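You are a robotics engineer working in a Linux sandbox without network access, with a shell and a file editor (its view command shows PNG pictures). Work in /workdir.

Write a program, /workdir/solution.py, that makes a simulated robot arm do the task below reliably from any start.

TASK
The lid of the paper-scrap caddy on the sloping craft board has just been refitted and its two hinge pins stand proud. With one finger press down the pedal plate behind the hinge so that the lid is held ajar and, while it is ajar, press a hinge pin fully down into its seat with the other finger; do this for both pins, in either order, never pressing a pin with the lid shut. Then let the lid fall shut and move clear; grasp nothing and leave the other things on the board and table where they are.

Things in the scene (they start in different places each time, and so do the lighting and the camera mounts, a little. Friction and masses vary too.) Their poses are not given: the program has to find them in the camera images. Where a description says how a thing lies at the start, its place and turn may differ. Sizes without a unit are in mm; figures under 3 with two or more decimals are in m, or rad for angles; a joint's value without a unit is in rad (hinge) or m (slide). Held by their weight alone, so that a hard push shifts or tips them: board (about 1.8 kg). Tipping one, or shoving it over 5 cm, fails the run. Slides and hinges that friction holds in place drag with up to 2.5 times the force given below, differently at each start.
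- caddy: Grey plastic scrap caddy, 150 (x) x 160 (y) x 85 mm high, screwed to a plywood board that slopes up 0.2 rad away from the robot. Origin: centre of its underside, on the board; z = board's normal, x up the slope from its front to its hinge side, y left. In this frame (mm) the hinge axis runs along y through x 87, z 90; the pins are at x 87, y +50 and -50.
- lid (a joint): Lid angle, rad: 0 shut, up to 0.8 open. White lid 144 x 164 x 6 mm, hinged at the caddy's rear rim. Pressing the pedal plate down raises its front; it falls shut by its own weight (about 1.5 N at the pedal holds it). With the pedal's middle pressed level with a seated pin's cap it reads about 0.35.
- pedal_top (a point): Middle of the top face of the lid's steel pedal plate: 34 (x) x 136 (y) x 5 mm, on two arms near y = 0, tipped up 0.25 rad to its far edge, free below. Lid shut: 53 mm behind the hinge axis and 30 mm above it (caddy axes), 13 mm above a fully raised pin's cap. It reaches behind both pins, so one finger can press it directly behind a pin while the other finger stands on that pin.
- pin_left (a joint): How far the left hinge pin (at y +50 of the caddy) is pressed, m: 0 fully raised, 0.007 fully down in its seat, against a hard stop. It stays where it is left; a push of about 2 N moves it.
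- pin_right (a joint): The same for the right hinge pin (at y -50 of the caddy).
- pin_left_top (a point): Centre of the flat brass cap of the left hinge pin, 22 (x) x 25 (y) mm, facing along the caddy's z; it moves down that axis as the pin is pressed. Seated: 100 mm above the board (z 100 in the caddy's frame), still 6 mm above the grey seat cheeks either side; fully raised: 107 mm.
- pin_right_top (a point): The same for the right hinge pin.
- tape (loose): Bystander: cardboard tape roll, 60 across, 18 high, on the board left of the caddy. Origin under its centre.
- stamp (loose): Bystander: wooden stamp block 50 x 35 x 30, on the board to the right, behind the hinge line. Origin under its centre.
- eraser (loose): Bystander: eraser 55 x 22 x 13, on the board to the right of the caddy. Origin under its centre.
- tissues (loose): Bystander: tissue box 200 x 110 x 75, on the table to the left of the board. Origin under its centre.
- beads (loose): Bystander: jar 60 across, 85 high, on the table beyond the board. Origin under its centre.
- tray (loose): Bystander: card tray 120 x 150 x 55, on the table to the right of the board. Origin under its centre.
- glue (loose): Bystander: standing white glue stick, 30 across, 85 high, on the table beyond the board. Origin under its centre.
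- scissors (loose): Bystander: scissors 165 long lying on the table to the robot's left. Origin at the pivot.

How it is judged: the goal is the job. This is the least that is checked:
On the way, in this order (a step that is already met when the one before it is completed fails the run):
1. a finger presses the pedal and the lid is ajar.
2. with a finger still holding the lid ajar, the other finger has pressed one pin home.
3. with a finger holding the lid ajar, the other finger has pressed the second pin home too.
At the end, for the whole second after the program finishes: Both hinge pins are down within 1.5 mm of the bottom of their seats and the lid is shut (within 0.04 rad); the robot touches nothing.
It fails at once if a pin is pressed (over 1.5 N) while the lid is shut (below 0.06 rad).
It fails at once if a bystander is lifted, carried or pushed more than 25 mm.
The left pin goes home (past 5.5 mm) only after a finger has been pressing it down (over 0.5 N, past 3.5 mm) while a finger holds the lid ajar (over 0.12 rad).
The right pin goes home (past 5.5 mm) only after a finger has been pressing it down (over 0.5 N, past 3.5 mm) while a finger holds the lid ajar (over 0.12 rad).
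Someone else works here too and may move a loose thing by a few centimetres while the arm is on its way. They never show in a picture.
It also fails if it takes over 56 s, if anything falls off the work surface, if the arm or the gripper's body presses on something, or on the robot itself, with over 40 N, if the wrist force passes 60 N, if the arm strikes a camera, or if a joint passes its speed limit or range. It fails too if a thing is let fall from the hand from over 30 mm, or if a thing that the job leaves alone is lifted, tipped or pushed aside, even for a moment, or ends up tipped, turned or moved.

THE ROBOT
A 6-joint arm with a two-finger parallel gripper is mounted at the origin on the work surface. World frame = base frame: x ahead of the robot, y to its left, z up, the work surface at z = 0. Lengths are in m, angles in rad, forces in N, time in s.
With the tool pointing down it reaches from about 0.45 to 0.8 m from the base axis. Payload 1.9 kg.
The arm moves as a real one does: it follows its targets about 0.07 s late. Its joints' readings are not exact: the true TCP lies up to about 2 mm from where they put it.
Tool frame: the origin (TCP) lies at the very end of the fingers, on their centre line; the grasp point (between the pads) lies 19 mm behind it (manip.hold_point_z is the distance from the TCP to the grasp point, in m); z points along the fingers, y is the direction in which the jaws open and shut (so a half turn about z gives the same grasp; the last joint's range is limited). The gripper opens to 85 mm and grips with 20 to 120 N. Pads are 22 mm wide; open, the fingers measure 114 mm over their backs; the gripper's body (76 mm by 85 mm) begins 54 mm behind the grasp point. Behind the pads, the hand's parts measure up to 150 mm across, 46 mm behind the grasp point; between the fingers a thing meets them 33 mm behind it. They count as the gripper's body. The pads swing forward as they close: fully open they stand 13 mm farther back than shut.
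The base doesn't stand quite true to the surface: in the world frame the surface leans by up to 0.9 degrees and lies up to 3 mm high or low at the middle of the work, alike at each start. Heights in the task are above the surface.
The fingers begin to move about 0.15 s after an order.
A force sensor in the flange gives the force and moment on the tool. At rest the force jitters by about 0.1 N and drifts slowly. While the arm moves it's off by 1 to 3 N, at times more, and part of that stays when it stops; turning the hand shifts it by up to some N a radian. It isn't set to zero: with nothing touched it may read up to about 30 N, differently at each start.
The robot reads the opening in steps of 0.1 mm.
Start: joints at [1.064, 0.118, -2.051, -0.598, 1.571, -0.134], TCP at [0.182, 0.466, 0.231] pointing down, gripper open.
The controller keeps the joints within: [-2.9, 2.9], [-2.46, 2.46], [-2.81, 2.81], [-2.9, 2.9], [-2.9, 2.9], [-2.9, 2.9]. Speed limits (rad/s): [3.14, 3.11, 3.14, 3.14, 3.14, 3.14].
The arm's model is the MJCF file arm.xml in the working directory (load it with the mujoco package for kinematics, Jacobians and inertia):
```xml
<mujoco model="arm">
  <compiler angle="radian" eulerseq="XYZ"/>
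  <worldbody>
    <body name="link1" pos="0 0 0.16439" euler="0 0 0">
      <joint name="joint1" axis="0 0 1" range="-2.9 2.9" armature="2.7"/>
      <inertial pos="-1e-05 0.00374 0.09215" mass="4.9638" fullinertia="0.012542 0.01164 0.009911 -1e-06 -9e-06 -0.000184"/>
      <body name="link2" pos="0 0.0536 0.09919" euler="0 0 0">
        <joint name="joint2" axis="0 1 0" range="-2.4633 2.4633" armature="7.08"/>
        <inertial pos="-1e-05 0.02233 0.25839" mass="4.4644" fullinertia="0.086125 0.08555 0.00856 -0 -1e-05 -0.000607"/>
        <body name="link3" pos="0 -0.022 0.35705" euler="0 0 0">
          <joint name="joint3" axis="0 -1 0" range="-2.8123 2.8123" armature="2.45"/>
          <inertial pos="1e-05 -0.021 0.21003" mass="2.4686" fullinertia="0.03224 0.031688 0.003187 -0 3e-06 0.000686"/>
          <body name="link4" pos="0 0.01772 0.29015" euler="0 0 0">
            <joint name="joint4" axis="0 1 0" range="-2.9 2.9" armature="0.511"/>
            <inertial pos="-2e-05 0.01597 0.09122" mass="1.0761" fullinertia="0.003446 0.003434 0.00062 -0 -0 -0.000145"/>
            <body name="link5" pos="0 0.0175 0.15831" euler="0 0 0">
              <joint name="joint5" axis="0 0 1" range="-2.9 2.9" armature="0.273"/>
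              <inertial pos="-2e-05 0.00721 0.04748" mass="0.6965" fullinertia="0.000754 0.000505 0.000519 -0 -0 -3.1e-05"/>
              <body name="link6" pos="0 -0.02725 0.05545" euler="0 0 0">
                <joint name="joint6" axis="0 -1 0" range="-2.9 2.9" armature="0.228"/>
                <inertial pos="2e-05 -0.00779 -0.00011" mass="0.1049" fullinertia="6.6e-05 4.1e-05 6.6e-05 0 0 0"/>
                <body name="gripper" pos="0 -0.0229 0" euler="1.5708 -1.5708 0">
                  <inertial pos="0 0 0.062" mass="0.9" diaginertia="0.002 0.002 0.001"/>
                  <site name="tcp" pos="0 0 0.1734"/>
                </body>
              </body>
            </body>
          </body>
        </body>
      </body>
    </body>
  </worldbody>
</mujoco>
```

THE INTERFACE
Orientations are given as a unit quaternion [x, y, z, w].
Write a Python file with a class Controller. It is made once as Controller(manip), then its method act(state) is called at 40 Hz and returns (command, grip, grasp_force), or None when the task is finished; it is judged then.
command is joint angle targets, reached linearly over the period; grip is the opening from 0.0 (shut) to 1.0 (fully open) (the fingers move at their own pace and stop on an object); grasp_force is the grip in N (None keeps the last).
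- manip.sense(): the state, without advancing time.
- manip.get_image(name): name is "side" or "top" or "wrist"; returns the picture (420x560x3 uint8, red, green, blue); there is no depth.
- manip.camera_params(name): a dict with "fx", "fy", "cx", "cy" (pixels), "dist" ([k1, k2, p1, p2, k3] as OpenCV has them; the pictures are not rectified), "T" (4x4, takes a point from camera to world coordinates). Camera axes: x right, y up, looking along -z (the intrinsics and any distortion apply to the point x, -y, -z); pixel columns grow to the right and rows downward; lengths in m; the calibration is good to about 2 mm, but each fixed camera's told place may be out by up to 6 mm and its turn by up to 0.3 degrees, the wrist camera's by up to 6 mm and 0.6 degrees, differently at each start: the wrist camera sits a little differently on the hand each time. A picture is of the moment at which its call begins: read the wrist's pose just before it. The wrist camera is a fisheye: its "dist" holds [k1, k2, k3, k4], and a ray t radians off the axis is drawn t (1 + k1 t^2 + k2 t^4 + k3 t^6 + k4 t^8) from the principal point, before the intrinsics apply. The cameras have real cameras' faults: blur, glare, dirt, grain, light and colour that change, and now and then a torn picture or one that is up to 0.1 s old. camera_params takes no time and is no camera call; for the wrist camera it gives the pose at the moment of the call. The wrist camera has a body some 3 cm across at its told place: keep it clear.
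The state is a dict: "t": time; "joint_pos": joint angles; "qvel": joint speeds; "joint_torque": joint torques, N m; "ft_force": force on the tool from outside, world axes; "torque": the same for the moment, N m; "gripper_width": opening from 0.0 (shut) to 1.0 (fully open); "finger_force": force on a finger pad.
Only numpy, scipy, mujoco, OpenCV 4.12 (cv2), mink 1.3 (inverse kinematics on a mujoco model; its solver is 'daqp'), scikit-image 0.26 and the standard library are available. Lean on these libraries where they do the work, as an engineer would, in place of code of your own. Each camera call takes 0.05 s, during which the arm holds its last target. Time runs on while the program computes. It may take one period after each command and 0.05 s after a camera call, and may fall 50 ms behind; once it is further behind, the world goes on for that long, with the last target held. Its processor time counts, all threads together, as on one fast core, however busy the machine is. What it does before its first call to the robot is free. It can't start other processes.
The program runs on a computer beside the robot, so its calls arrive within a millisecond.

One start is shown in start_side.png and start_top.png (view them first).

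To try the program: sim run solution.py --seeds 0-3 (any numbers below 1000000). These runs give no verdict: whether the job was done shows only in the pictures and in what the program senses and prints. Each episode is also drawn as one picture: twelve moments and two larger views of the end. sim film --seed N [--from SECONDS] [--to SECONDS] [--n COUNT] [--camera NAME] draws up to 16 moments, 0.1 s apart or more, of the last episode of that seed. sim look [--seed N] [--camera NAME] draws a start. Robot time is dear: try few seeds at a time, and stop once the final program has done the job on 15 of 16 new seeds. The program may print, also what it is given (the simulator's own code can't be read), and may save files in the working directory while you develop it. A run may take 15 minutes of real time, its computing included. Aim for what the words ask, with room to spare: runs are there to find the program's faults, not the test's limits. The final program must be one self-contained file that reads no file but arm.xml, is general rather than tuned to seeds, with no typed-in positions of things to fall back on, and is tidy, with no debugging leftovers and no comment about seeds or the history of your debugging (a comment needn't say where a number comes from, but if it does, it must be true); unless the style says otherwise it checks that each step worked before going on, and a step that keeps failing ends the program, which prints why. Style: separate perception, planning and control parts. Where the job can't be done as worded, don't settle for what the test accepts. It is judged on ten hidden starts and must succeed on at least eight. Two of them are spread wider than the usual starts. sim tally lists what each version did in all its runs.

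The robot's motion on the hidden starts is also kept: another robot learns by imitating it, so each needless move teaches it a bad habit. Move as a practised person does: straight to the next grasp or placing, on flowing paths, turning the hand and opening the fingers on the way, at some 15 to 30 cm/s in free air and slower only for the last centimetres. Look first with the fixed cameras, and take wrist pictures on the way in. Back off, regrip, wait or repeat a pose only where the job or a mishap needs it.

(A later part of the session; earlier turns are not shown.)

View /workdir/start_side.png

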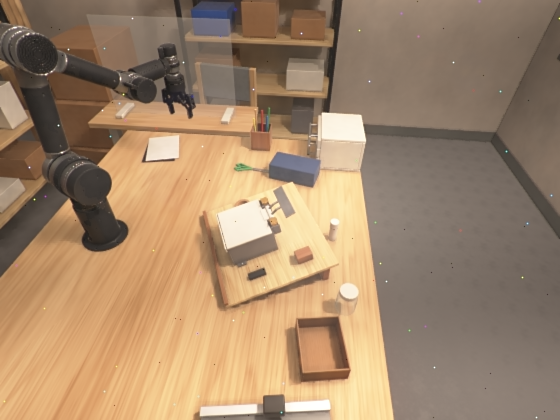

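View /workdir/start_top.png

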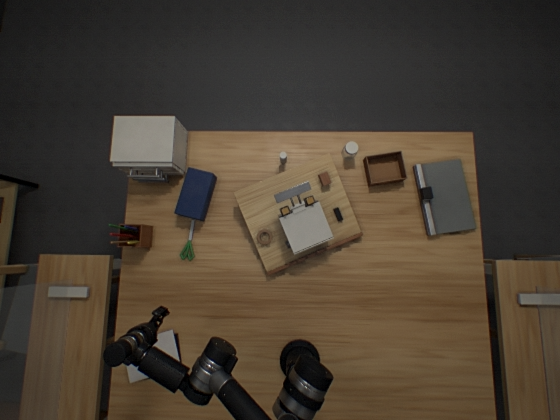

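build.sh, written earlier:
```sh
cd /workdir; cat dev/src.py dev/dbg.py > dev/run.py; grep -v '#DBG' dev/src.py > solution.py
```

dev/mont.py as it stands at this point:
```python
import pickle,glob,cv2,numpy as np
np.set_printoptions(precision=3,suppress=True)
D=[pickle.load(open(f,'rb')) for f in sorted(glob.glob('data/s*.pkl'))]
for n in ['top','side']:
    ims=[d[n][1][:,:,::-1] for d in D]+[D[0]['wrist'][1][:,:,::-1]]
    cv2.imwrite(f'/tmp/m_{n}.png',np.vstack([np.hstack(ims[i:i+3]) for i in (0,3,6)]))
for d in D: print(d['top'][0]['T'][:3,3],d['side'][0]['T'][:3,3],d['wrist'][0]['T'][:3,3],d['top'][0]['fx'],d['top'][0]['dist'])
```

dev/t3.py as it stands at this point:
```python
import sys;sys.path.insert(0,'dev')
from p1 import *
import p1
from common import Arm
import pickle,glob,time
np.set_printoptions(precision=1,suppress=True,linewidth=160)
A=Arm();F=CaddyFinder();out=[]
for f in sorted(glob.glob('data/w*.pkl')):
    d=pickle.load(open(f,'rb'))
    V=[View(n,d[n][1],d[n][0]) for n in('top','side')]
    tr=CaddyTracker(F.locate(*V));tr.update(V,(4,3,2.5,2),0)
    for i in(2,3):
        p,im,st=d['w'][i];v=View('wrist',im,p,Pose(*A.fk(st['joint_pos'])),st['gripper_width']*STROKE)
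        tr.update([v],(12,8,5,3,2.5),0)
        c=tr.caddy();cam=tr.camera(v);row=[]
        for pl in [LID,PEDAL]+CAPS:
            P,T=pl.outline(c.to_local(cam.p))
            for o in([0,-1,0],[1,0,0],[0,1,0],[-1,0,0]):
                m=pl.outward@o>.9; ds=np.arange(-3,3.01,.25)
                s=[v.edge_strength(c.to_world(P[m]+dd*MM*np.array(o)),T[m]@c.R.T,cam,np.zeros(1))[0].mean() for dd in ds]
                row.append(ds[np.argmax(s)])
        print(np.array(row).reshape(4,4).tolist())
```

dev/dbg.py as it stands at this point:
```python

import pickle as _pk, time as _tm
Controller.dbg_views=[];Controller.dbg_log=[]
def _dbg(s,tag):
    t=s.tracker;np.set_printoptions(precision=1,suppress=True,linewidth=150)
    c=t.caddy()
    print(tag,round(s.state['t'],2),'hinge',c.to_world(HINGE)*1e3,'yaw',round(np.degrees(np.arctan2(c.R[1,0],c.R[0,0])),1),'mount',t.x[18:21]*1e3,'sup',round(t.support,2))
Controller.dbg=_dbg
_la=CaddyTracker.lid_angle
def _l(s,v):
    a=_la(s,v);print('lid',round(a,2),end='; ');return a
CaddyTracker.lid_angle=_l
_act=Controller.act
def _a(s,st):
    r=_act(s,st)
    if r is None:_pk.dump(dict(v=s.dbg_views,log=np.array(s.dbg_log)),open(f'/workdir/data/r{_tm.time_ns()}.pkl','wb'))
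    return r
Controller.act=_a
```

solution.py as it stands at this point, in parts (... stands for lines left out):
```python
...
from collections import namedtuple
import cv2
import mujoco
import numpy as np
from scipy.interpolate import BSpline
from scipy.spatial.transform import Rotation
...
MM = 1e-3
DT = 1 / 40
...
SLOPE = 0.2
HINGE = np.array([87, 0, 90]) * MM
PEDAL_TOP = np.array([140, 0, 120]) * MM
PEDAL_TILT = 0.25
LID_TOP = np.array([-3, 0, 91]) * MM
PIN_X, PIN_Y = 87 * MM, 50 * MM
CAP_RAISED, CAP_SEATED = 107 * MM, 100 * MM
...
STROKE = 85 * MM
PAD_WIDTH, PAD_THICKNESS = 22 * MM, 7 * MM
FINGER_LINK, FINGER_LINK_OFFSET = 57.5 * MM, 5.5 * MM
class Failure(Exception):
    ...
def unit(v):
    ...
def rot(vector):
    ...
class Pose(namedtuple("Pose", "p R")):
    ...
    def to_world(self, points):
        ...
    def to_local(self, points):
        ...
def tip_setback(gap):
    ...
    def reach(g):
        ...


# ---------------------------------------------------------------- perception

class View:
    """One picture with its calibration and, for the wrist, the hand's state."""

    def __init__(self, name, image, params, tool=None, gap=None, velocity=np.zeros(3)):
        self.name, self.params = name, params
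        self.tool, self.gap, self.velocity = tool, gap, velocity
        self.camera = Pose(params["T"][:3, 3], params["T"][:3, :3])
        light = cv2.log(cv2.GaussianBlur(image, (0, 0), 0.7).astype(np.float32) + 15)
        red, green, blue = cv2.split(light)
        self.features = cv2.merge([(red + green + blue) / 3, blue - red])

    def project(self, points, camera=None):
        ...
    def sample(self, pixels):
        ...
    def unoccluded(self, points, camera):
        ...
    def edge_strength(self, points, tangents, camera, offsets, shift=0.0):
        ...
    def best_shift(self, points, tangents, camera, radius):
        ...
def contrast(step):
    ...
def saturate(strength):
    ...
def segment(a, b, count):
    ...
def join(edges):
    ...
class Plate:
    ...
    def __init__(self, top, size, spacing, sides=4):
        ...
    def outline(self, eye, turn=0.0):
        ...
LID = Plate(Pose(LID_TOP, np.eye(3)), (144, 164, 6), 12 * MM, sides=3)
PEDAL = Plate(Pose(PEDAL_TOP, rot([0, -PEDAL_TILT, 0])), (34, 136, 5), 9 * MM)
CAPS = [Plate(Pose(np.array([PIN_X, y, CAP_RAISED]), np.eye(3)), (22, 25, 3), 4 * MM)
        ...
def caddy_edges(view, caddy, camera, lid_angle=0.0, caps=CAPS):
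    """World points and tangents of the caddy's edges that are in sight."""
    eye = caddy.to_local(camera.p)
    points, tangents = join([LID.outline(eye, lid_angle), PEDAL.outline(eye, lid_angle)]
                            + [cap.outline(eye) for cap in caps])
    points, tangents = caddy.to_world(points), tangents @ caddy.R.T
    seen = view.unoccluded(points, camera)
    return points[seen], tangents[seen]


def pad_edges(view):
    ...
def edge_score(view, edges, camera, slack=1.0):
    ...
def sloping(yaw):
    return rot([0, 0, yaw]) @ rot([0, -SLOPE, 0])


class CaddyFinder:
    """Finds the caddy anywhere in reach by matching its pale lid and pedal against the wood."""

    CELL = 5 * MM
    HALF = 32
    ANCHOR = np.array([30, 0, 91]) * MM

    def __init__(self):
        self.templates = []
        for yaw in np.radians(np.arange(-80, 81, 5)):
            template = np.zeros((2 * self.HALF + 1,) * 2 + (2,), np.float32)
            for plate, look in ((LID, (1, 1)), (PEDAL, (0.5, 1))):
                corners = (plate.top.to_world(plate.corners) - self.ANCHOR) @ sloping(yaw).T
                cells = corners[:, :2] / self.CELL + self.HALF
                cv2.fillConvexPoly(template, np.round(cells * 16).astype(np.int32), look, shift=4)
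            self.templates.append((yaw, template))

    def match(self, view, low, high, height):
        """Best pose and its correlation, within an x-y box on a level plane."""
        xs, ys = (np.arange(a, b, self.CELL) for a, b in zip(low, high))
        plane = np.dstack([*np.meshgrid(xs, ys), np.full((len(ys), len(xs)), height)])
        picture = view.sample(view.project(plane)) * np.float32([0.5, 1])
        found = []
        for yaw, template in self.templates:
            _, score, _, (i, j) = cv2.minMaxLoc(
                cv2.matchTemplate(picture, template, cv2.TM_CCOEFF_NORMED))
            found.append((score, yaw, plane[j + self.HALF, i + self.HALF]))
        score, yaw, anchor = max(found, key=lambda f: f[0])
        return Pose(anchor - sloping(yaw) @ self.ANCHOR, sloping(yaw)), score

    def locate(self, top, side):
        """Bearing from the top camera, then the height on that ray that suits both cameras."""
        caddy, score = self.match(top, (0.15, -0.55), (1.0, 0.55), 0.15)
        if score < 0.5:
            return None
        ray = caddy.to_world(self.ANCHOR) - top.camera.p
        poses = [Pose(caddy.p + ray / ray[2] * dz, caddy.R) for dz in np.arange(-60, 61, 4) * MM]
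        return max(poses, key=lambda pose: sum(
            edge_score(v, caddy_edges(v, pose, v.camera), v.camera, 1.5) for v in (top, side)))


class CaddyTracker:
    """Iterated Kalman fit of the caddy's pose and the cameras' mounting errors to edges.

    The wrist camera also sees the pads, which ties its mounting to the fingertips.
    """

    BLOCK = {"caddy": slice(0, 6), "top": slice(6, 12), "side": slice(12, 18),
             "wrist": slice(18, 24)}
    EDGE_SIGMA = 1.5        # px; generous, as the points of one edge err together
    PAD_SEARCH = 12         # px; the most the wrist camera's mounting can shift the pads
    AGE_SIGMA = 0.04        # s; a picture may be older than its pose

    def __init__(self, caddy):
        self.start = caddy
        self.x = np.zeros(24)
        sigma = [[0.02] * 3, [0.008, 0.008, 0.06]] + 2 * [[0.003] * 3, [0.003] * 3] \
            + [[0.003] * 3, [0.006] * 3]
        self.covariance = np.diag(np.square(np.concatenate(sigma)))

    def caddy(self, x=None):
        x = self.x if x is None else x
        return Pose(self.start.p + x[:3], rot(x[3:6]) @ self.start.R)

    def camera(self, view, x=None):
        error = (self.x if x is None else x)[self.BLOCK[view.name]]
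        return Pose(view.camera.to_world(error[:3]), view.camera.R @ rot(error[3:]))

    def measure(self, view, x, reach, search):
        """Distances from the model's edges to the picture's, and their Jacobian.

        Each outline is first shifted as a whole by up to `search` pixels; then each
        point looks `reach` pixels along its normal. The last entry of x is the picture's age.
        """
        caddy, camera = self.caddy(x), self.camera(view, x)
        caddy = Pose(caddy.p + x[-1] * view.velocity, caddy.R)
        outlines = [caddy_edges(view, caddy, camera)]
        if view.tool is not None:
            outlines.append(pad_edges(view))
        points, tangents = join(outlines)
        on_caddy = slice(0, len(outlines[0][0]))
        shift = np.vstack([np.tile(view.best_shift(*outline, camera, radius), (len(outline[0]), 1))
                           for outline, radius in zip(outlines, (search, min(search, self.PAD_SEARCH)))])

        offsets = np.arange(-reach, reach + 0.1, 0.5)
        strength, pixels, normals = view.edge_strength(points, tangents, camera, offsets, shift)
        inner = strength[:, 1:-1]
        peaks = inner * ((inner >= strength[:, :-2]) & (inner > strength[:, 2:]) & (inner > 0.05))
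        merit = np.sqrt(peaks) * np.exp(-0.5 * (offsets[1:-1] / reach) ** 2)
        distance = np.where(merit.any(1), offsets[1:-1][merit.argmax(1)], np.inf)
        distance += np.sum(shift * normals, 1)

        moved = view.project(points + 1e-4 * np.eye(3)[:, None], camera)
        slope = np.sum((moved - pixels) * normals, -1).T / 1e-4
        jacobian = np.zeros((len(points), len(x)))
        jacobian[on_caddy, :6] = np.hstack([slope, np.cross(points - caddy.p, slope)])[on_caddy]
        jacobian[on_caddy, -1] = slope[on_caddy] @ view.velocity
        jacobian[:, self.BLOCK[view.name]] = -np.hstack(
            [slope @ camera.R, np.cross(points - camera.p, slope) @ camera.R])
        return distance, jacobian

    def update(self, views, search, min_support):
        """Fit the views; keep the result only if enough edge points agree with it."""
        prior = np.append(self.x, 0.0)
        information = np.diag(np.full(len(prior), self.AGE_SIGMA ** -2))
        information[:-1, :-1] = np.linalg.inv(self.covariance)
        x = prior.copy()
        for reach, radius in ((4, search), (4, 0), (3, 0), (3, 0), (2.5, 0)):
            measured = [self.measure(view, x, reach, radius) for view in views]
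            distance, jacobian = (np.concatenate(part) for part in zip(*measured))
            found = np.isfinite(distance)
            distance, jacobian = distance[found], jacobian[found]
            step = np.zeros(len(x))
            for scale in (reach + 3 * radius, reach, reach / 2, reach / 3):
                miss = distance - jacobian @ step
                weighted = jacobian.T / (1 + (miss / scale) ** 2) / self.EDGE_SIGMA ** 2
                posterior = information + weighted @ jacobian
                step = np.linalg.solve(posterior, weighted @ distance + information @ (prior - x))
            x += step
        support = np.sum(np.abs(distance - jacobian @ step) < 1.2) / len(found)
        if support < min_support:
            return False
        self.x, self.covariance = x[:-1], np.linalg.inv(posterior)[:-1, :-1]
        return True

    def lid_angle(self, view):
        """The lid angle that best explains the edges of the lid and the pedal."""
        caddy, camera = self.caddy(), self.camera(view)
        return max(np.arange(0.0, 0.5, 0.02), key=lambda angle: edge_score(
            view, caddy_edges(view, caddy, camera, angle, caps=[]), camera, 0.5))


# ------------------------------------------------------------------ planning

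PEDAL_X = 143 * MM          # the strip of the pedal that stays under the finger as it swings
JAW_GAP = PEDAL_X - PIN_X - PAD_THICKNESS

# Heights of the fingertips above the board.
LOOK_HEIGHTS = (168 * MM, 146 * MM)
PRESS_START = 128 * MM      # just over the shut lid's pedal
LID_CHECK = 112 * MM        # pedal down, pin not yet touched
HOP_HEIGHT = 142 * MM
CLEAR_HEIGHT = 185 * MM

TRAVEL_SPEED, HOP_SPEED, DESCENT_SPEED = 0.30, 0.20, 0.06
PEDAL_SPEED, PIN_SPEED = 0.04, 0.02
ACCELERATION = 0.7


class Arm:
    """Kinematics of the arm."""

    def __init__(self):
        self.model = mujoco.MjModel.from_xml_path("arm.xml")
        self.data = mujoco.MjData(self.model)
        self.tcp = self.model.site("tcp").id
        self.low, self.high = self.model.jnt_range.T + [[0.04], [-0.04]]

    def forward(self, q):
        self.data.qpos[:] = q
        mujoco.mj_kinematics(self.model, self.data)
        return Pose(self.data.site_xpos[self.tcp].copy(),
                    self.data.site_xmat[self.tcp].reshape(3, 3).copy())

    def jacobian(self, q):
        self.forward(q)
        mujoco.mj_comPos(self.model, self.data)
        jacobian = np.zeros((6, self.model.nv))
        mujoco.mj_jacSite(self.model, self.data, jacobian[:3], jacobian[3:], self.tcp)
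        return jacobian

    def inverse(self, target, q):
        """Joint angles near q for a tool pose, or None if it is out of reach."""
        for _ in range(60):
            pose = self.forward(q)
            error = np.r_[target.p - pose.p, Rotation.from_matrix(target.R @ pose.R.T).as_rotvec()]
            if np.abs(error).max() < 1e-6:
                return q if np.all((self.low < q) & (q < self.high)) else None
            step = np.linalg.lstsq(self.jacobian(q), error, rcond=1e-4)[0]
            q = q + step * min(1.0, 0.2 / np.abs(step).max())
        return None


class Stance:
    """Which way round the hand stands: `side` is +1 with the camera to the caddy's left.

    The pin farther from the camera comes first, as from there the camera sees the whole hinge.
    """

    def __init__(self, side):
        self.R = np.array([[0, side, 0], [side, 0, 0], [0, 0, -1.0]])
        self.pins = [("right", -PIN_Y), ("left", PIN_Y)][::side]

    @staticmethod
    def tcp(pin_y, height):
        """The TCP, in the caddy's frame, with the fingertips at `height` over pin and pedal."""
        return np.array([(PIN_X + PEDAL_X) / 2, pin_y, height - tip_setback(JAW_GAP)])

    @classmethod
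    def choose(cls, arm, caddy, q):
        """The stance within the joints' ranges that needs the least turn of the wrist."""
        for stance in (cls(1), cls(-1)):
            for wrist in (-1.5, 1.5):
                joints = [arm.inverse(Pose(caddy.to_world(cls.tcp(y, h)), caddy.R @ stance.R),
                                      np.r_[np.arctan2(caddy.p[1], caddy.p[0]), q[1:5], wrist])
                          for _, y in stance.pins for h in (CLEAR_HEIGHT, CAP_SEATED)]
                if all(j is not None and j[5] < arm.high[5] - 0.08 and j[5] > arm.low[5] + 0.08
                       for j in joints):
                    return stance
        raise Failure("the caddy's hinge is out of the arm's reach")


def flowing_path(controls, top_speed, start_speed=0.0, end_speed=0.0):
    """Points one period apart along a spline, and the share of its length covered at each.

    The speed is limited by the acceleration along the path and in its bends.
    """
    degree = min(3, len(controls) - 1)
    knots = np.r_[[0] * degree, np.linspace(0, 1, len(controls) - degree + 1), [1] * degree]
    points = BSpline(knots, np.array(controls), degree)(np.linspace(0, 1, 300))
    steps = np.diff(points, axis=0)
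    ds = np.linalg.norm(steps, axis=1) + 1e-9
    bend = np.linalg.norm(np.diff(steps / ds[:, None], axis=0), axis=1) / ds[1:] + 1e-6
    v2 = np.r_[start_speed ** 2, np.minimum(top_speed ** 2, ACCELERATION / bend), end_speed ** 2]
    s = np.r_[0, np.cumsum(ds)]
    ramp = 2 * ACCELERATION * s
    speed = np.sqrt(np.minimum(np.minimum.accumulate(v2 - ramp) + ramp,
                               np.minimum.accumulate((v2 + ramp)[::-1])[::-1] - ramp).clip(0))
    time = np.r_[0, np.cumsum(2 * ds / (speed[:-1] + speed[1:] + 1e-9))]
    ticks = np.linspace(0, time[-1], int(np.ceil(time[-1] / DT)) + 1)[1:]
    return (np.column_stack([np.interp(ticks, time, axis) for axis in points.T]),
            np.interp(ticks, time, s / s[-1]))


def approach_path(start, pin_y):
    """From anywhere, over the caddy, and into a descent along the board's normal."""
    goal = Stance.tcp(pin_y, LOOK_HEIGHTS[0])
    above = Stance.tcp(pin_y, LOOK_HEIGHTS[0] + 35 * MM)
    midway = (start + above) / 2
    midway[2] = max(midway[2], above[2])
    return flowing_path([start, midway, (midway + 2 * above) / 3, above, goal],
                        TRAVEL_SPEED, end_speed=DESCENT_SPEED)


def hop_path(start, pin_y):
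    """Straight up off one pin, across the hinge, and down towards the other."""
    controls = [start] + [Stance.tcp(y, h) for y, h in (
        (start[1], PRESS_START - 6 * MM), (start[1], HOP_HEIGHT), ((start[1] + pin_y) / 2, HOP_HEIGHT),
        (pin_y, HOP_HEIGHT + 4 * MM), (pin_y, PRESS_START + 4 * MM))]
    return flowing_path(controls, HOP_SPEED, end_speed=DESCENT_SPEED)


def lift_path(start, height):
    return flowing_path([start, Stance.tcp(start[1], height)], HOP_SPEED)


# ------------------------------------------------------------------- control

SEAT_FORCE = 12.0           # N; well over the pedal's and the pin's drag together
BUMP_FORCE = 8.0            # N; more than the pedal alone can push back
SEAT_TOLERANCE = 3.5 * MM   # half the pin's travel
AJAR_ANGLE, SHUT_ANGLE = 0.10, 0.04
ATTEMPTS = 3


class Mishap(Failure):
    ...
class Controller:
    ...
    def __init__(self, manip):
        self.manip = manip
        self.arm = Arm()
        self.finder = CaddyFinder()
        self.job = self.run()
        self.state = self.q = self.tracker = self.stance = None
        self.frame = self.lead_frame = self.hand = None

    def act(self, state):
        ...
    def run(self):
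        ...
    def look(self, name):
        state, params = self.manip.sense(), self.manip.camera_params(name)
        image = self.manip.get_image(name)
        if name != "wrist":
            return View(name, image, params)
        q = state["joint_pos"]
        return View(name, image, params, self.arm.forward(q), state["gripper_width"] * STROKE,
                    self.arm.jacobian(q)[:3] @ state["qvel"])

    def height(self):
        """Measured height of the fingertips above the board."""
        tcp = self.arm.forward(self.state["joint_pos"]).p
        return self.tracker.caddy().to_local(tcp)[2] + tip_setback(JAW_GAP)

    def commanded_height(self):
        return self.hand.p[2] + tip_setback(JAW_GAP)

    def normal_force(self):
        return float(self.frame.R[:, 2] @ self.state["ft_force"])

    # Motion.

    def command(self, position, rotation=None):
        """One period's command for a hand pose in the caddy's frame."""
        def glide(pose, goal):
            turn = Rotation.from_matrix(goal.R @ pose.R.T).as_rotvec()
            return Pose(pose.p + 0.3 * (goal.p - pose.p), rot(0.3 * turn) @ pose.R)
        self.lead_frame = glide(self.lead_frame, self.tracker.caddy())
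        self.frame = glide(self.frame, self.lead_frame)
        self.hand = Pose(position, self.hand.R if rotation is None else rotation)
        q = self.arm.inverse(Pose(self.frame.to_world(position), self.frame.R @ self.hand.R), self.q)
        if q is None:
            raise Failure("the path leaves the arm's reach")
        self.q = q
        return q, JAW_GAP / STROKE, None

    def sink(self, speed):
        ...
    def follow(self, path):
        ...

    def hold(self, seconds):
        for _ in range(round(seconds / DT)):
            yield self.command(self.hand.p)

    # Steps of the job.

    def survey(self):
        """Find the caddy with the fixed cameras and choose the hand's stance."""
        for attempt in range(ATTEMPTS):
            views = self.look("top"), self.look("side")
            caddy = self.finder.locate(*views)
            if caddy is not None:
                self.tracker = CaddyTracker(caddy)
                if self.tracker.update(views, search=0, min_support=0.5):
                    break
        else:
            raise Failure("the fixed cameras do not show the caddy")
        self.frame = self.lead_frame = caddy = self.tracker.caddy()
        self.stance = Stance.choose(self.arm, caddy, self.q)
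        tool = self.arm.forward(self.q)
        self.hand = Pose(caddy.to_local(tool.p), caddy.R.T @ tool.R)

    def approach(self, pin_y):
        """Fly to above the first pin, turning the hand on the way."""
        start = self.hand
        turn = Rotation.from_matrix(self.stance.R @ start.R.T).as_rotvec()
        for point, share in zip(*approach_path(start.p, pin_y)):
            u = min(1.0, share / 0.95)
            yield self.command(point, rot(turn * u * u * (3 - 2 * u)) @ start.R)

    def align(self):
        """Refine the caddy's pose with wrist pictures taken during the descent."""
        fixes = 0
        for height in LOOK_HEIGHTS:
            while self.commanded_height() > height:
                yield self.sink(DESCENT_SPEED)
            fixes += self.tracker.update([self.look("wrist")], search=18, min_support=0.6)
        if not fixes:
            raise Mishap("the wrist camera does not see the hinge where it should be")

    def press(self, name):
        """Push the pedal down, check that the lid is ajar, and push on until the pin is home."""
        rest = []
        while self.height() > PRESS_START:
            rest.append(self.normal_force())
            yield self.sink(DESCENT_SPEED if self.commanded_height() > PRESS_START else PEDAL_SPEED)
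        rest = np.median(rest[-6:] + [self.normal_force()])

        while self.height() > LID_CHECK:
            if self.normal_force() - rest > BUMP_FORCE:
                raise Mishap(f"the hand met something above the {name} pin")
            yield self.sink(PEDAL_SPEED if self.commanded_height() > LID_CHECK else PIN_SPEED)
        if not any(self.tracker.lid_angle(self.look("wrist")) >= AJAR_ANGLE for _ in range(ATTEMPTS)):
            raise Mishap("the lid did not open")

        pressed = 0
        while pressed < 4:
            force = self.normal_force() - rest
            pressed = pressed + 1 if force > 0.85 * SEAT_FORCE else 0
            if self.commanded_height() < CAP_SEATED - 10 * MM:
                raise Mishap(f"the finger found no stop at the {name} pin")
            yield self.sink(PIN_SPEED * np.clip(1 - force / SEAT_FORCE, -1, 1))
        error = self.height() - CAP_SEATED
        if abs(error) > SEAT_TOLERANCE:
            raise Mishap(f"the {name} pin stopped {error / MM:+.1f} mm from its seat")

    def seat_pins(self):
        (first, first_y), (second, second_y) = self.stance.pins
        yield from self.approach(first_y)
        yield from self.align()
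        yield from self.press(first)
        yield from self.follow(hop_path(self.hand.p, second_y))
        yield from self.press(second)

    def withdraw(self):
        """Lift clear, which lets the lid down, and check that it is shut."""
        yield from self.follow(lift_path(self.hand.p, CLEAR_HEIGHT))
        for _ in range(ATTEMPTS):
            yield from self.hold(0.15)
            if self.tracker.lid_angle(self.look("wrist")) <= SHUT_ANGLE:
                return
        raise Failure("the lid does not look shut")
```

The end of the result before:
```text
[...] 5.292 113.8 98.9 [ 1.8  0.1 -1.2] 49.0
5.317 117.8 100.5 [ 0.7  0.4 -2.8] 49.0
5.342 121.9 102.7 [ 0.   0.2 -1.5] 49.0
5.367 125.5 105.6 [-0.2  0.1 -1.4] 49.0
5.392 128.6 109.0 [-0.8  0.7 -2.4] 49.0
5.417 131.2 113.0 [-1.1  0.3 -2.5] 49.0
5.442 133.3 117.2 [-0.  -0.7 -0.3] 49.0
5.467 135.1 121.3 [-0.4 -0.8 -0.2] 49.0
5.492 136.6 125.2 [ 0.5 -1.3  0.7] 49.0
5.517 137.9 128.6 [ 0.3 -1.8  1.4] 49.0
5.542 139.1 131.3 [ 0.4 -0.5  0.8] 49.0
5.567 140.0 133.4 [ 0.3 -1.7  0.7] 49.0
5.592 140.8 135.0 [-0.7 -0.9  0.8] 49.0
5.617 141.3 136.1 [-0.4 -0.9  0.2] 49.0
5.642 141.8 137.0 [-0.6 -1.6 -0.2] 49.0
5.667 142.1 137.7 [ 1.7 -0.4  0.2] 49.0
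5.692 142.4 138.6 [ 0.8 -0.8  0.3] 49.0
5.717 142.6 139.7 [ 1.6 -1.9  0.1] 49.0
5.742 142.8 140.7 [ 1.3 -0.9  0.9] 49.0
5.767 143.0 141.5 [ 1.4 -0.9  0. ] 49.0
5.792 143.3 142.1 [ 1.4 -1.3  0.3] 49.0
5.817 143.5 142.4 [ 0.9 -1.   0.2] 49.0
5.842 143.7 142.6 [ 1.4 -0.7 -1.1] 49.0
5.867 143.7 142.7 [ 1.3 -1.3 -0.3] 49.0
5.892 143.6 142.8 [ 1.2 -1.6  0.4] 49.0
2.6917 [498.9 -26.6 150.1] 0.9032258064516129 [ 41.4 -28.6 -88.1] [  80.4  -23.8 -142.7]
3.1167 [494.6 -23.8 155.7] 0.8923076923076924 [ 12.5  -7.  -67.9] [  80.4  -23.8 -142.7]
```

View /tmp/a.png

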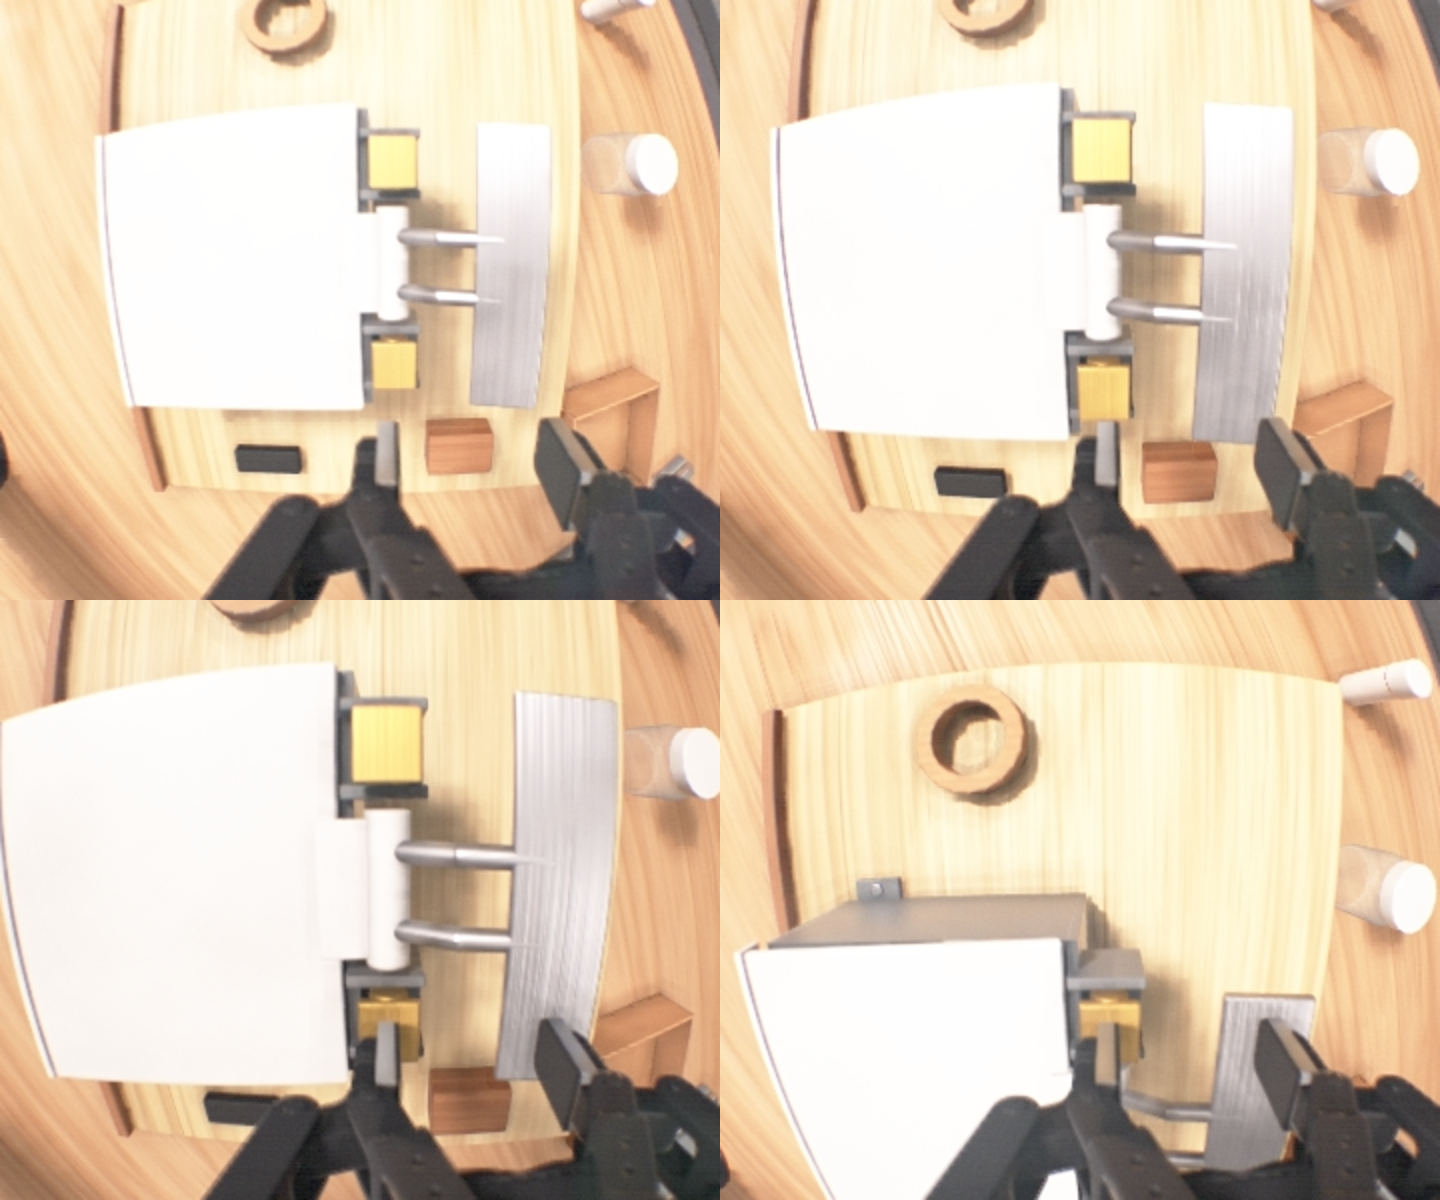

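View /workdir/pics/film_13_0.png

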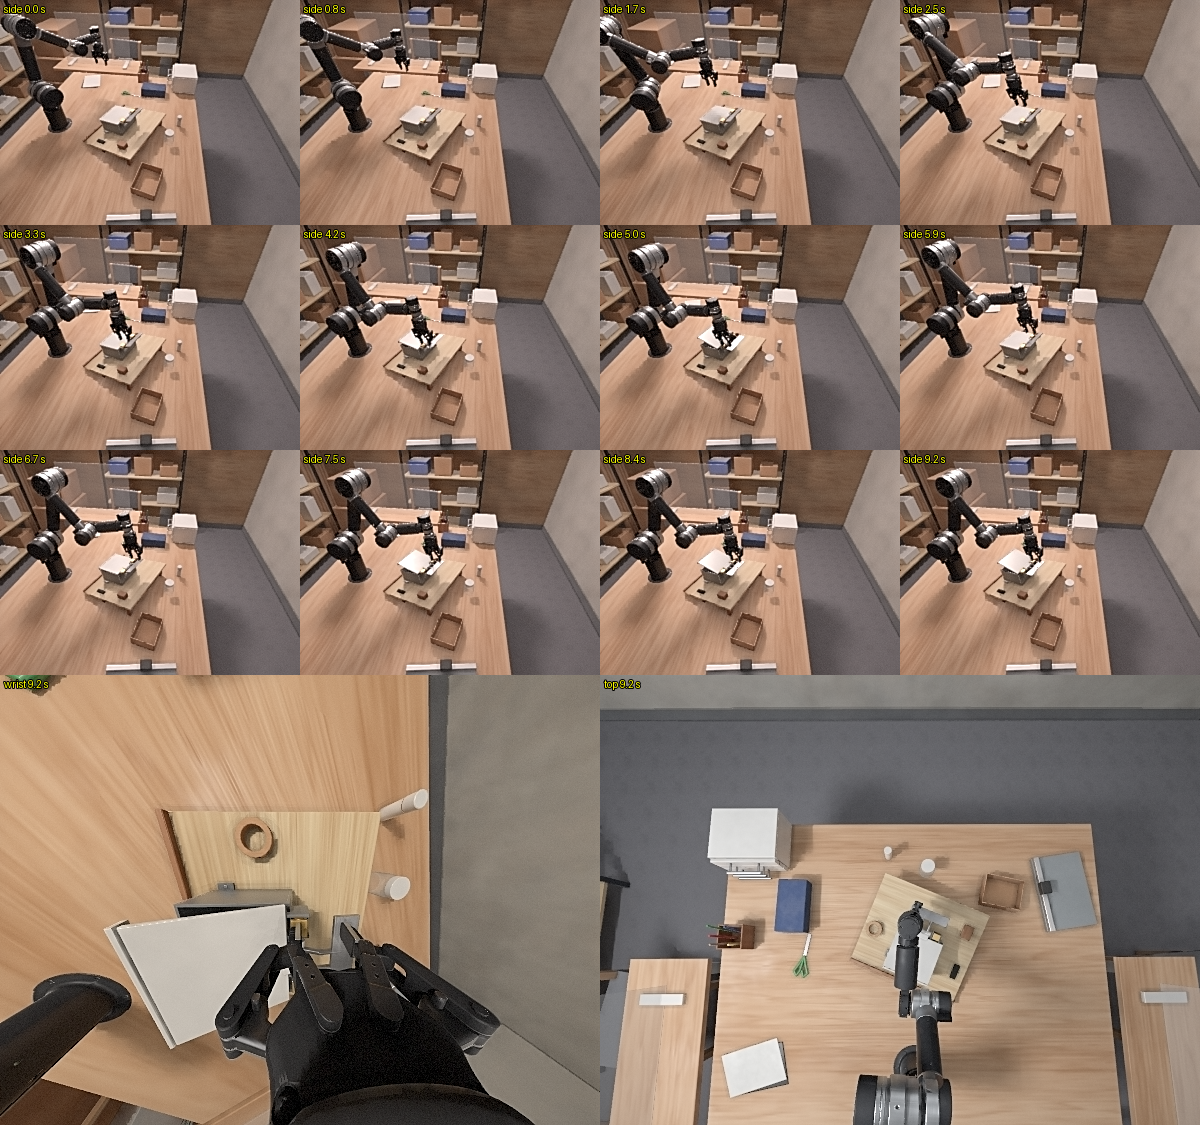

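```bash
cd /workdir; python - <<'E'
s=open('dev/src.py').read()
def rep(a,b):
    global s
    assert s.count(a)==1,a
    s=s.replace(a,b)
def between(a,b,new):
    global s
    i=s.index(a);j=s.index(b,i) if b else len(s);s=s[:i]+new+s[j:]
rep(", velocity=np.zeros(3)):","):")
rep("self.tool, self.gap, self.velocity = tool, gap, velocity","self.tool, self.gap = tool, gap")
between("CAPS = [","    \"\"\"World points and tangents of the caddy","""CAPS = {y: Plate(Pose(np.array([PIN_X, y, CAP_RAISED]), np.eye(3)), (22, 25, 3), 4 * MM)
        for y in (PIN_Y, -PIN_Y)}


def caddy_edges(view, caddy, camera, lid_angle=0.0, raised=tuple(CAPS)):
""")
rep('''"""World points and tangents of the caddy's edges that are in sight."""''','''"""World points and tangents of the visible edges of lid, pedal and `raised` pins' caps."""''')
rep("[cap.outline(eye) for cap in caps]","[CAPS[y].outline(eye) for y in raised]")
between("    def match(self","# ------------------------------------------------------------------ planning",'''    def match(self, view, low, high, height):
        """The best pose within an x-y box on a level plane, or None if none is good."""
        xs, ys = (np.arange(a, b, self.CELL) for a, b in zip(low, high))
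        plane = np.dstack([*np.meshgrid(xs, ys), np.full((len(ys), len(xs)), height)])
        picture = view.sample(view.project(plane)) * np.float32([0.5, 1])
        found = []
        for yaw, template in self.templates:
            _, score, _, (i, j) = cv2.minMaxLoc(
                cv2.matchTemplate(picture, template, cv2.TM_CCOEFF_NORMED))
            found.append((score, yaw, plane[j + self.HALF, i + self.HALF]))
        score, yaw, anchor = max(found, key=lambda f: f[0])
        self.score = score  #DBG
        if score < self.MIN_MATCH:
            return None
        return Pose(anchor - sloping(yaw) @ self.ANCHOR, sloping(yaw))

    def in_workspace(self, first, second):
        """Bearing from the first view, then the height on that ray that suits both views."""
        caddy = self.match(first, (0.15, -0.55), (1.0, 0.55), np.mean(self.HEIGHTS))
        if caddy is None:
            return None
        anchor = caddy.to_world(self.ANCHOR)
        ray = anchor - first.camera.p
        poses = [Pose(caddy.p + ray / ray[2] * (z - anchor[2]), caddy.R)
                 for z in np.arange(*self.HEIGHTS, 4 * MM)]
        return max(poses, key=lambda pose: sum(
            edge_score(v, caddy_edges(v, pose, v.camera), v.camera, 1.5) for v in (first, second)))

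    def near(self, view, caddy):
        """Search about an earlier pose, at its height."""
        anchor = caddy.to_world(self.ANCHOR)
        margin = self.HALF * self.CELL + 0.08
        return self.match(view, anchor[:2] - margin, anchor[:2] + margin, anchor[2])


class Estimate:
    """Gaussian belief of the caddy's pose and the cameras' mounting errors, fitted to edges.

    The wrist camera also sees the pads, which ties its mounting to the fingertips.
    """

    # Each block of the state is a shift and a rotation vector.
    BLOCK = {"caddy": slice(0, 6), "top": slice(6, 12), "side": slice(12, 18),
             "wrist": slice(18, 24)}
    SIGMA = np.r_[[0.02] * 3, 0.008, 0.008, 0.06, [0.003] * 12, [0.003] * 3, [0.006] * 3]
    EDGE_SIGMA = 1.5        # px; generous, as the points of one edge err together
    PAD_SEARCH = 12         # px; the most the wrist camera's mounting can shift the pads

    def __init__(self, start, x=None, information=None):
        self.start = start
        self.x = np.zeros(24) if x is None else x
        self.information = np.diag(self.SIGMA ** -2) if information is None else information
        self.caddy = Pose(start.p + self.x[:3], rot(self.x[3:6]) @ start.R)

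    def camera(self, view):
        error = self.x[self.BLOCK[view.name]]
        return Pose(view.camera.to_world(error[:3]), view.camera.R @ rot(error[3:]))

    def measure(self, view, raised, reach, search):
        """Distances from the model's edges to the picture's, and their Jacobian.

        Each outline is first shifted as a whole by up to `search` pixels; then each
        point looks `reach` pixels along its normal.
        """
        camera = self.camera(view)
        outlines = [caddy_edges(view, self.caddy, camera, raised=raised)]
        if view.tool is not None:
            outlines.append(pad_edges(view))
        points, tangents = join(outlines)
        shift = np.vstack([
            np.tile(view.best_shift(*outline, camera, radius), (len(outline[0]), 1))
            for outline, radius in zip(outlines, (search, min(search, self.PAD_SEARCH)))
            if len(outline[0])])

        offsets = np.arange(-reach, reach + 0.1, 0.5)
        strength, pixels, normals = view.edge_strength(points, tangents, camera, offsets, shift)
        inner = strength[:, 1:-1]
        peaks = inner * ((inner >= strength[:, :-2]) & (inner > strength[:, 2:]) & (inner > 0.05))
        merit = np.sqrt(peaks) * np.exp(-0.5 * (offsets[1:-1] / reach) ** 2)
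        distance = np.where(merit.any(1), offsets[1:-1][merit.argmax(1)], np.inf)
        distance += np.sum(shift * normals, 1)

        moved = view.project(points + 1e-4 * np.eye(3)[:, None], camera)
        slope = np.sum((moved - pixels) * normals, -1).T / 1e-4
        jacobian = np.zeros((len(points), len(self.x)))
        on_caddy = slice(0, len(outlines[0][0]))
        jacobian[on_caddy, self.BLOCK["caddy"]] = np.hstack(
            [slope, np.cross(points - self.caddy.p, slope)])[on_caddy]
        jacobian[:, self.BLOCK[view.name]] = -np.hstack(
            [slope @ camera.R, np.cross(points - camera.p, slope) @ camera.R])
        return distance, jacobian

    def refined(self, views, search, min_support, raised=tuple(CAPS)):
        """The belief after seeing the views, or None if too few edge points agree with it."""
        fit = self
        for reach, radius in ((4, search), (4, 0), (3, 0), (3, 0), (2.5, 0)):
            measured = [fit.measure(view, raised, reach, radius) for view in views]
            distance, jacobian = (np.concatenate(part) for part in zip(*measured))
            found = np.isfinite(distance)
            distance, jacobian = distance[found], jacobian[found]
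            pull = self.information @ (self.x - fit.x)
            step = np.zeros(len(self.x))
            for scale in (reach + 3 * radius, reach, reach / 2, reach / 3):
                miss = distance - jacobian @ step
                weighted = jacobian.T / (1 + (miss / scale) ** 2) / self.EDGE_SIGMA ** 2
                information = self.information + weighted @ jacobian
                step = np.linalg.solve(information, weighted @ distance + pull)
            fit = Estimate(self.start, fit.x + step, information)
        support = np.sum(np.abs(distance - jacobian @ step) < 1.2) / len(found)
        fit.support = support; print(f"[{support:.2f} z{fit.caddy.to_world(HINGE)[2]*1e3:.1f}]", end=" ") if min_support else 0  #DBG
        return fit if support >= min_support else None

    def lid_angle(self, view):
        """The lid angle that best explains the edges of the lid and the pedal."""
        camera = self.camera(view)
        return max(np.arange(0.0, 0.5, 0.02), key=lambda angle: edge_score(
            view, caddy_edges(view, self.caddy, camera, angle, raised=()), camera, 0.5))


''')
rep('''    ANCHOR = np.array([30, 0, 91]) * MM
''','''    ANCHOR = np.array([30, 0, 91]) * MM     # the templates' centre, on the lid
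    HEIGHTS = (0.09, 0.21)                  # searched for the anchor
    MIN_MATCH = 0.45
''')
rep("LOOK_HEIGHTS = (168 * MM, 146 * MM)","DESCENT_START = 172 * MM\nLOOK_HEIGHTS = (161 * MM, 145 * MM)")
rep("LID_CHECK = 112","LID_CHECK = 111.5")
rep("CLEAR_HEIGHT = 185","CLEAR_HEIGHT = 195")
rep("goal = Stance.tcp(pin_y, LOOK_HEIGHTS[0])","goal = Stance.tcp(pin_y, DESCENT_START)")
rep("LOOK_HEIGHTS[0] + 35 * MM","DESCENT_START + 35 * MM")
between("    @classmethod\n    def choose","def flowing_path",'''    def reachable(self, arm, caddy, q):
        """Whether the arm reaches both pins, with room for the estimate to turn a little."""
        bearing = np.arctan2(caddy.p[1], caddy.p[0])
        seed = np.r_[bearing, q[1:5], -self.side * np.pi / 2]
        return all(arm.inverse(Pose(caddy.to_world(self.tcp(y, height)),
                                    caddy.R @ rot([0, 0, turn]) @ self.R), seed) is not None
                   for _, y in self.pins
                   for height, turn in ((CLEAR_HEIGHT, 0), (CAP_SEATED, -0.1), (CAP_SEATED, 0.1)))


def choose_stance(arm, caddy, q):
    """The reachable stance that is the smaller turn of the hand from where it is."""
    hand = arm.forward(q).R
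    for stance in sorted((Stance(1), Stance(-1)), key=lambda s: -np.trace(hand.T @ caddy.R @ s.R)):
        if stance.reachable(arm, caddy, q):
            return stance
    raise Failure("the caddy's hinge is out of the arm's reach")


''')
rep("        self.R = np.array([[0, side","        self.side = side\n        self.R = np.array([[0, side")
between("def lift_path","# ------------------------------------------------------------------- control",'''def lift_path(start, pin_y):
    """Straight up off the caddy, ending clear above a pin."""
    return flowing_path([start, Stance.tcp(start[1], HOP_HEIGHT + 30 * MM),
                         Stance.tcp(start[1], CLEAR_HEIGHT), Stance.tcp(pin_y, CLEAR_HEIGHT)], HOP_SPEED)


''')
rep("SEAT_FORCE = 12.0           # N; well","PUSH_FORCE = 14.0           # N; the push slows to a stop at this force\nSEAT_FORCE = 11.5           # N; well")
rep('''        self.state = self.q = self.tracker = self.stance = None
''','''        self.state = self.q = self.estimate = self.stance = None
        self.raised = list(CAPS)
''')
rep('''        q = state["joint_pos"]
        return View(name, image, params, self.arm.forward(q), state["gripper_width"] * STROKE,
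                    self.arm.jacobian(q)[:3] @ state["qvel"])''','''        return View(name, image, params, self.arm.forward(state["joint_pos"]),
                    state["gripper_width"] * STROKE)

    def wrist_fit(self, prior, view):
        return prior.refined([view], search=18, min_support=0.68, raised=self.raised)''')
s=s.replace("self.tracker.caddy()","self.estimate.caddy").replace("self.tracker.lid_angle","self.estimate.lid_angle")
rep('''    def command(self''','''    def adopt(self, estimate):
        """Switch to a fresh estimate without moving the hand."""
        self.estimate = estimate
        self.frame = self.lead_frame = caddy = estimate.caddy
        tool = self.arm.forward(self.q)
        self.hand = Pose(caddy.to_local(tool.p), caddy.R.T @ tool.R)

    def command(self''')
between("    def survey(self)","    def approach(self",'''    def survey(self):
        """Find the caddy with the fixed cameras and choose the hand's stance."""
        for _ in range(ATTEMPTS):
            views = self.look("top"), self.look("side")
            for order in (views, views[::-1]):
                caddy = self.finder.in_workspace(*order)
                estimate = caddy and Estimate(caddy).refined(views, search=0, min_support=0.55)
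                if estimate:
                    self.adopt(estimate)
                    self.dbg("survey")  #DBG
                    self.stance = choose_stance(self.arm, estimate.caddy, self.q)
                    return
        raise Failure("the fixed cameras do not show the caddy")

    def relocate(self):
        """After a mishap: rise to where the whole hinge shows and find the caddy afresh."""
        yield from self.follow(lift_path(self.hand.p, self.stance.pins[0][1]))
        for _ in range(ATTEMPTS):
            yield from self.hold(0.25)
            view = self.look("wrist")
            estimate = self.wrist_fit(Estimate(self.estimate.caddy), view)
            if not estimate:
                caddy = self.finder.near(view, self.estimate.caddy)
                estimate = caddy and self.wrist_fit(Estimate(caddy), view)
            if estimate:
                self.adopt(estimate)
                self.dbg("reloc")  #DBG
                return
        raise Failure("the wrist camera cannot find the caddy")

''')
rep("Fly to above the first pin","Fly to above a pin")
between("    def align(self)","    def press(self",'''    def align(self):
        """Refine the caddy's pose with wrist pictures taken during the descent.

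        A picture that is older than its pose shows the caddy too low, so the highest fit wins.
        """
        prior, fits = self.estimate, []
        for height in LOOK_HEIGHTS:
            while self.commanded_height() > height:
                yield self.sink(DESCENT_SPEED)
            fit = self.wrist_fit(prior, self.look("wrist"))
            if fit:
                fits.append(fit)
                self.estimate = max(fits, key=lambda f: prior.caddy.to_local(f.caddy.to_world(HINGE))[2])
                self.dbg("wrist")  #DBG
        if not fits:
            raise Mishap("the wrist camera does not see the hinge where it should be")

''')
between("        pressed = 0\n","        error = self.height()",'''        pressed = 0
        while pressed < 4:
            force = self.normal_force() - rest
            pressed = pressed + 1 if force > SEAT_FORCE else 0
            if self.commanded_height() < CAP_SEATED - 10 * MM:
                raise Mishap(f"the finger found no stop at the {name} pin")
            if self.state["t"] > deadline:
                raise Mishap(f"the push on the {name} pin did not settle")
            yield self.sink(PIN_SPEED * np.clip(1 - force / PUSH_FORCE, -1, 1))
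''')
rep("        pressed = 0\n",'        pressed, deadline = 0, self.state["t"] + 4.0\n')
between("    def seat_pins(self)","    def withdraw",'''    def seat_pins(self):
        """Seat both pins; after a mishap, look again and come down on the same pin anew."""
        aligned = False
        for name, pin_y in self.stance.pins:
            for attempt in range(1, ATTEMPTS + 1):
                try:
                    if aligned:
                        yield from self.follow(hop_path(self.hand.p, pin_y))
                    else:
                        yield from self.approach(pin_y)
                        yield from self.align()
                        aligned = True
                    yield from self.press(name)
                    self.raised.remove(pin_y)
                    break
                except Mishap as mishap:
                    if attempt == ATTEMPTS:
                        yield from self.follow(lift_path(self.hand.p, pin_y))
                        raise
                    print(f"Trying again: {mishap}.")
                    aligned = False
                    yield from self.relocate()

''')
rep("lift_path(self.hand.p, CLEAR_HEIGHT)","lift_path(self.hand.p, self.hand.p[1])")
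open('dev/src.py','w').write(s)
E
sed -i 's/s.tracker/s.estimate/; s/t.caddy()/t.caddy/; s/CaddyTracker/Estimate/g' dev/dbg.py; sh dev/build.sh
cat > dev/t5.py <<'E'
import sys;sys.path.insert(0,'dev')
from src import *
import pickle,glob,copy
np.set_printoptions(precision=1,suppress=True,linewidth=160)
A=Arm();F=CaddyFinder();rng=np.random.default_rng(0)
for f in sorted(glob.glob('data/s*.pkl')):
    d=pickle.load(open(f,'rb'));V=[View(n,d[n][1],d[n][0]) for n in('top','side')]
    for o in(V,V[::-1]):
        c=F.in_workspace(*o);e=c and Estimate(c).refined(V,0,0)
        print(round(F.score,2),e and (e.caddy.p*1e3,round(e.support,2)),end='  ')
    print()
for f in sorted(glob.glob('data/w*.pkl')):
    d=pickle.load(open(f,'rb'));V=[View(n,d[n][1],d[n][0]) for n in('top','side')]
    e0=Estimate(F.in_workspace(*V)).refined(V,0,0)
    p,im,st=d['w'][3];tool=A.forward(st['joint_pos']);v=View('wrist',im,p,tool,st['gripper_width']*STROKE)
    ref=e0.refined([v],18,0);H=ref.caddy.to_world(HINGE)
    for amp,mnt in((8,0),(8,6),(30,0)):
        R=[]
        for k in range(40):
            p2=copy.deepcopy(p)
            if mnt:
                cam=ref.camera(v);p2['T'][:3,3]=cam.p+rng.uniform(-1,1,3)*mnt*MM;p2['T'][:3,:3]=cam.R@rot(rng.uniform(-1,1,3)*.008)
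            v2=View('wrist',im,p2,tool,v.gap)
            e=Estimate(Pose(e0.start.p+rng.uniform(-1,1,3)*[amp,amp,8]*MM,e0.start.R),e0.x,e0.information).refined([v2],18,0)
            R.append((e.support,np.linalg.norm(e.caddy.to_world(HINGE)-H)*1e3))
        R=np.array(R);ok=R[:,0]>=.68
        print(amp,mnt,'accepted',ok.sum(),'err med/max',np.median(R[ok,1]).round(1),np.sort(R[ok,1])[-3:],'rej sup',R[~ok,0].max() if (~ok).any() else None)
    p,im,st=d['w'][2];v=View('wrist',im,p,A.forward(st['joint_pos']),v.gap)
    c=F.near(v,Pose(e0.caddy.p+[.04,-.04,0],e0.caddy.R));e=Estimate(c).refined([v],18,0);print('near',F.score,e.support,(e.caddy.to_world(HINGE)-H)*1e3)
E
python dev/t5.py
```

```text
0.77 (array([434.9,   2.8,  53.3]), np.float64(0.88))  0.54 (array([434.8,   2.8,  53.3]), np.float64(0.88))  
0.72 (array([505.7, -29.3,  46.7]), np.float64(0.88))  0.59 (array([505.8, -29.8,  47.3]), np.float64(0.92))  
0.73 (array([537.6, 107.7,  41.2]), np.float64(0.9))  0.53 (array([537.4, 107.6,  41.2]), np.float64(0.9))  
0.7 (array([439.9, -46. ,  51.6]), np.float64(0.85))  0.56 (array([439.7, -46.5,  52. ]), np.float64(0.85))  
0.77 (array([545.5,  33.6,  52.3]), np.float64(0.86))  0.7 (array([545.5,  33.2,  52.8]), np.float64(0.86))  
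0.76 (array([428.1, -19.6,  48.4]), np.float64(0.86))  0.63 (array([411.1,   8.3,  50.9]), np.float64(0.44))  
0.7 (array([461.6, 164.7,  52.3]), np.float64(0.86))  0.56 (array([461.6, 164.7,  51.8]), np.float64(0.84))  
0.75 (array([461.2, 149.7,  52.3]), np.float64(0.86))  0.38 None  
8 0 accepted 40 err med/max 0.7 [1.5 1.5 1.7] rej sup None
8 6 accepted 39 err med/max 1.0 [1.9 2.  2.3] rej sup 0.5984848484848485
30 0 accepted 26 err med/max 1.4 [2.5 3.6 6.6] rej sup 0.6384615384615384
near 0.6791027188301086 0.9354838709677419 [ 0.1 -0.1 -1.4]
8 0 accepted 40 err med/max 0.6 [1.5 1.5 1.8] rej sup None
8 6 accepted 40 err med/max 1.0 [6.2 7.1 7.6] rej sup None
30 0 accepted 19 err med/max 3.1 [10.4 10.7 10.7] rej sup 0.6371681415929203
near 0.5325081944465637 0.3935483870967742 [23.1 39.8  1.1]
8 0 accepted 40 err med/max 0.6 [ 9.6 10.  10.3] rej sup None
8 6 accepted 38 err med/max 1.8 [9.4 9.6 9.6] rej sup 0.6165413533834586
30 0 accepted 19 err med/max 1.8 [11.  11.1 11.8] rej sup 0.5870967741935483
near 0.5817694664001465 0.7419354838709677 [ 1.9 -0.2 -3.9]
8 0 accepted 37 err med/max 0.7 [1.6 1.9 2.1] rej sup 0.6428571428571429
8 6 accepted 38 err med/max 1.1 [2.4 2.5 2.8] rej sup 0.6258992805755396
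30 0 accepted 21 err med/max 2.2 [25.2 25.4 25.8] rej sup 0.6580645161290323
near 0.6028277277946472 0.8903225806451613 [-0.2  0.4 -0. ]
```

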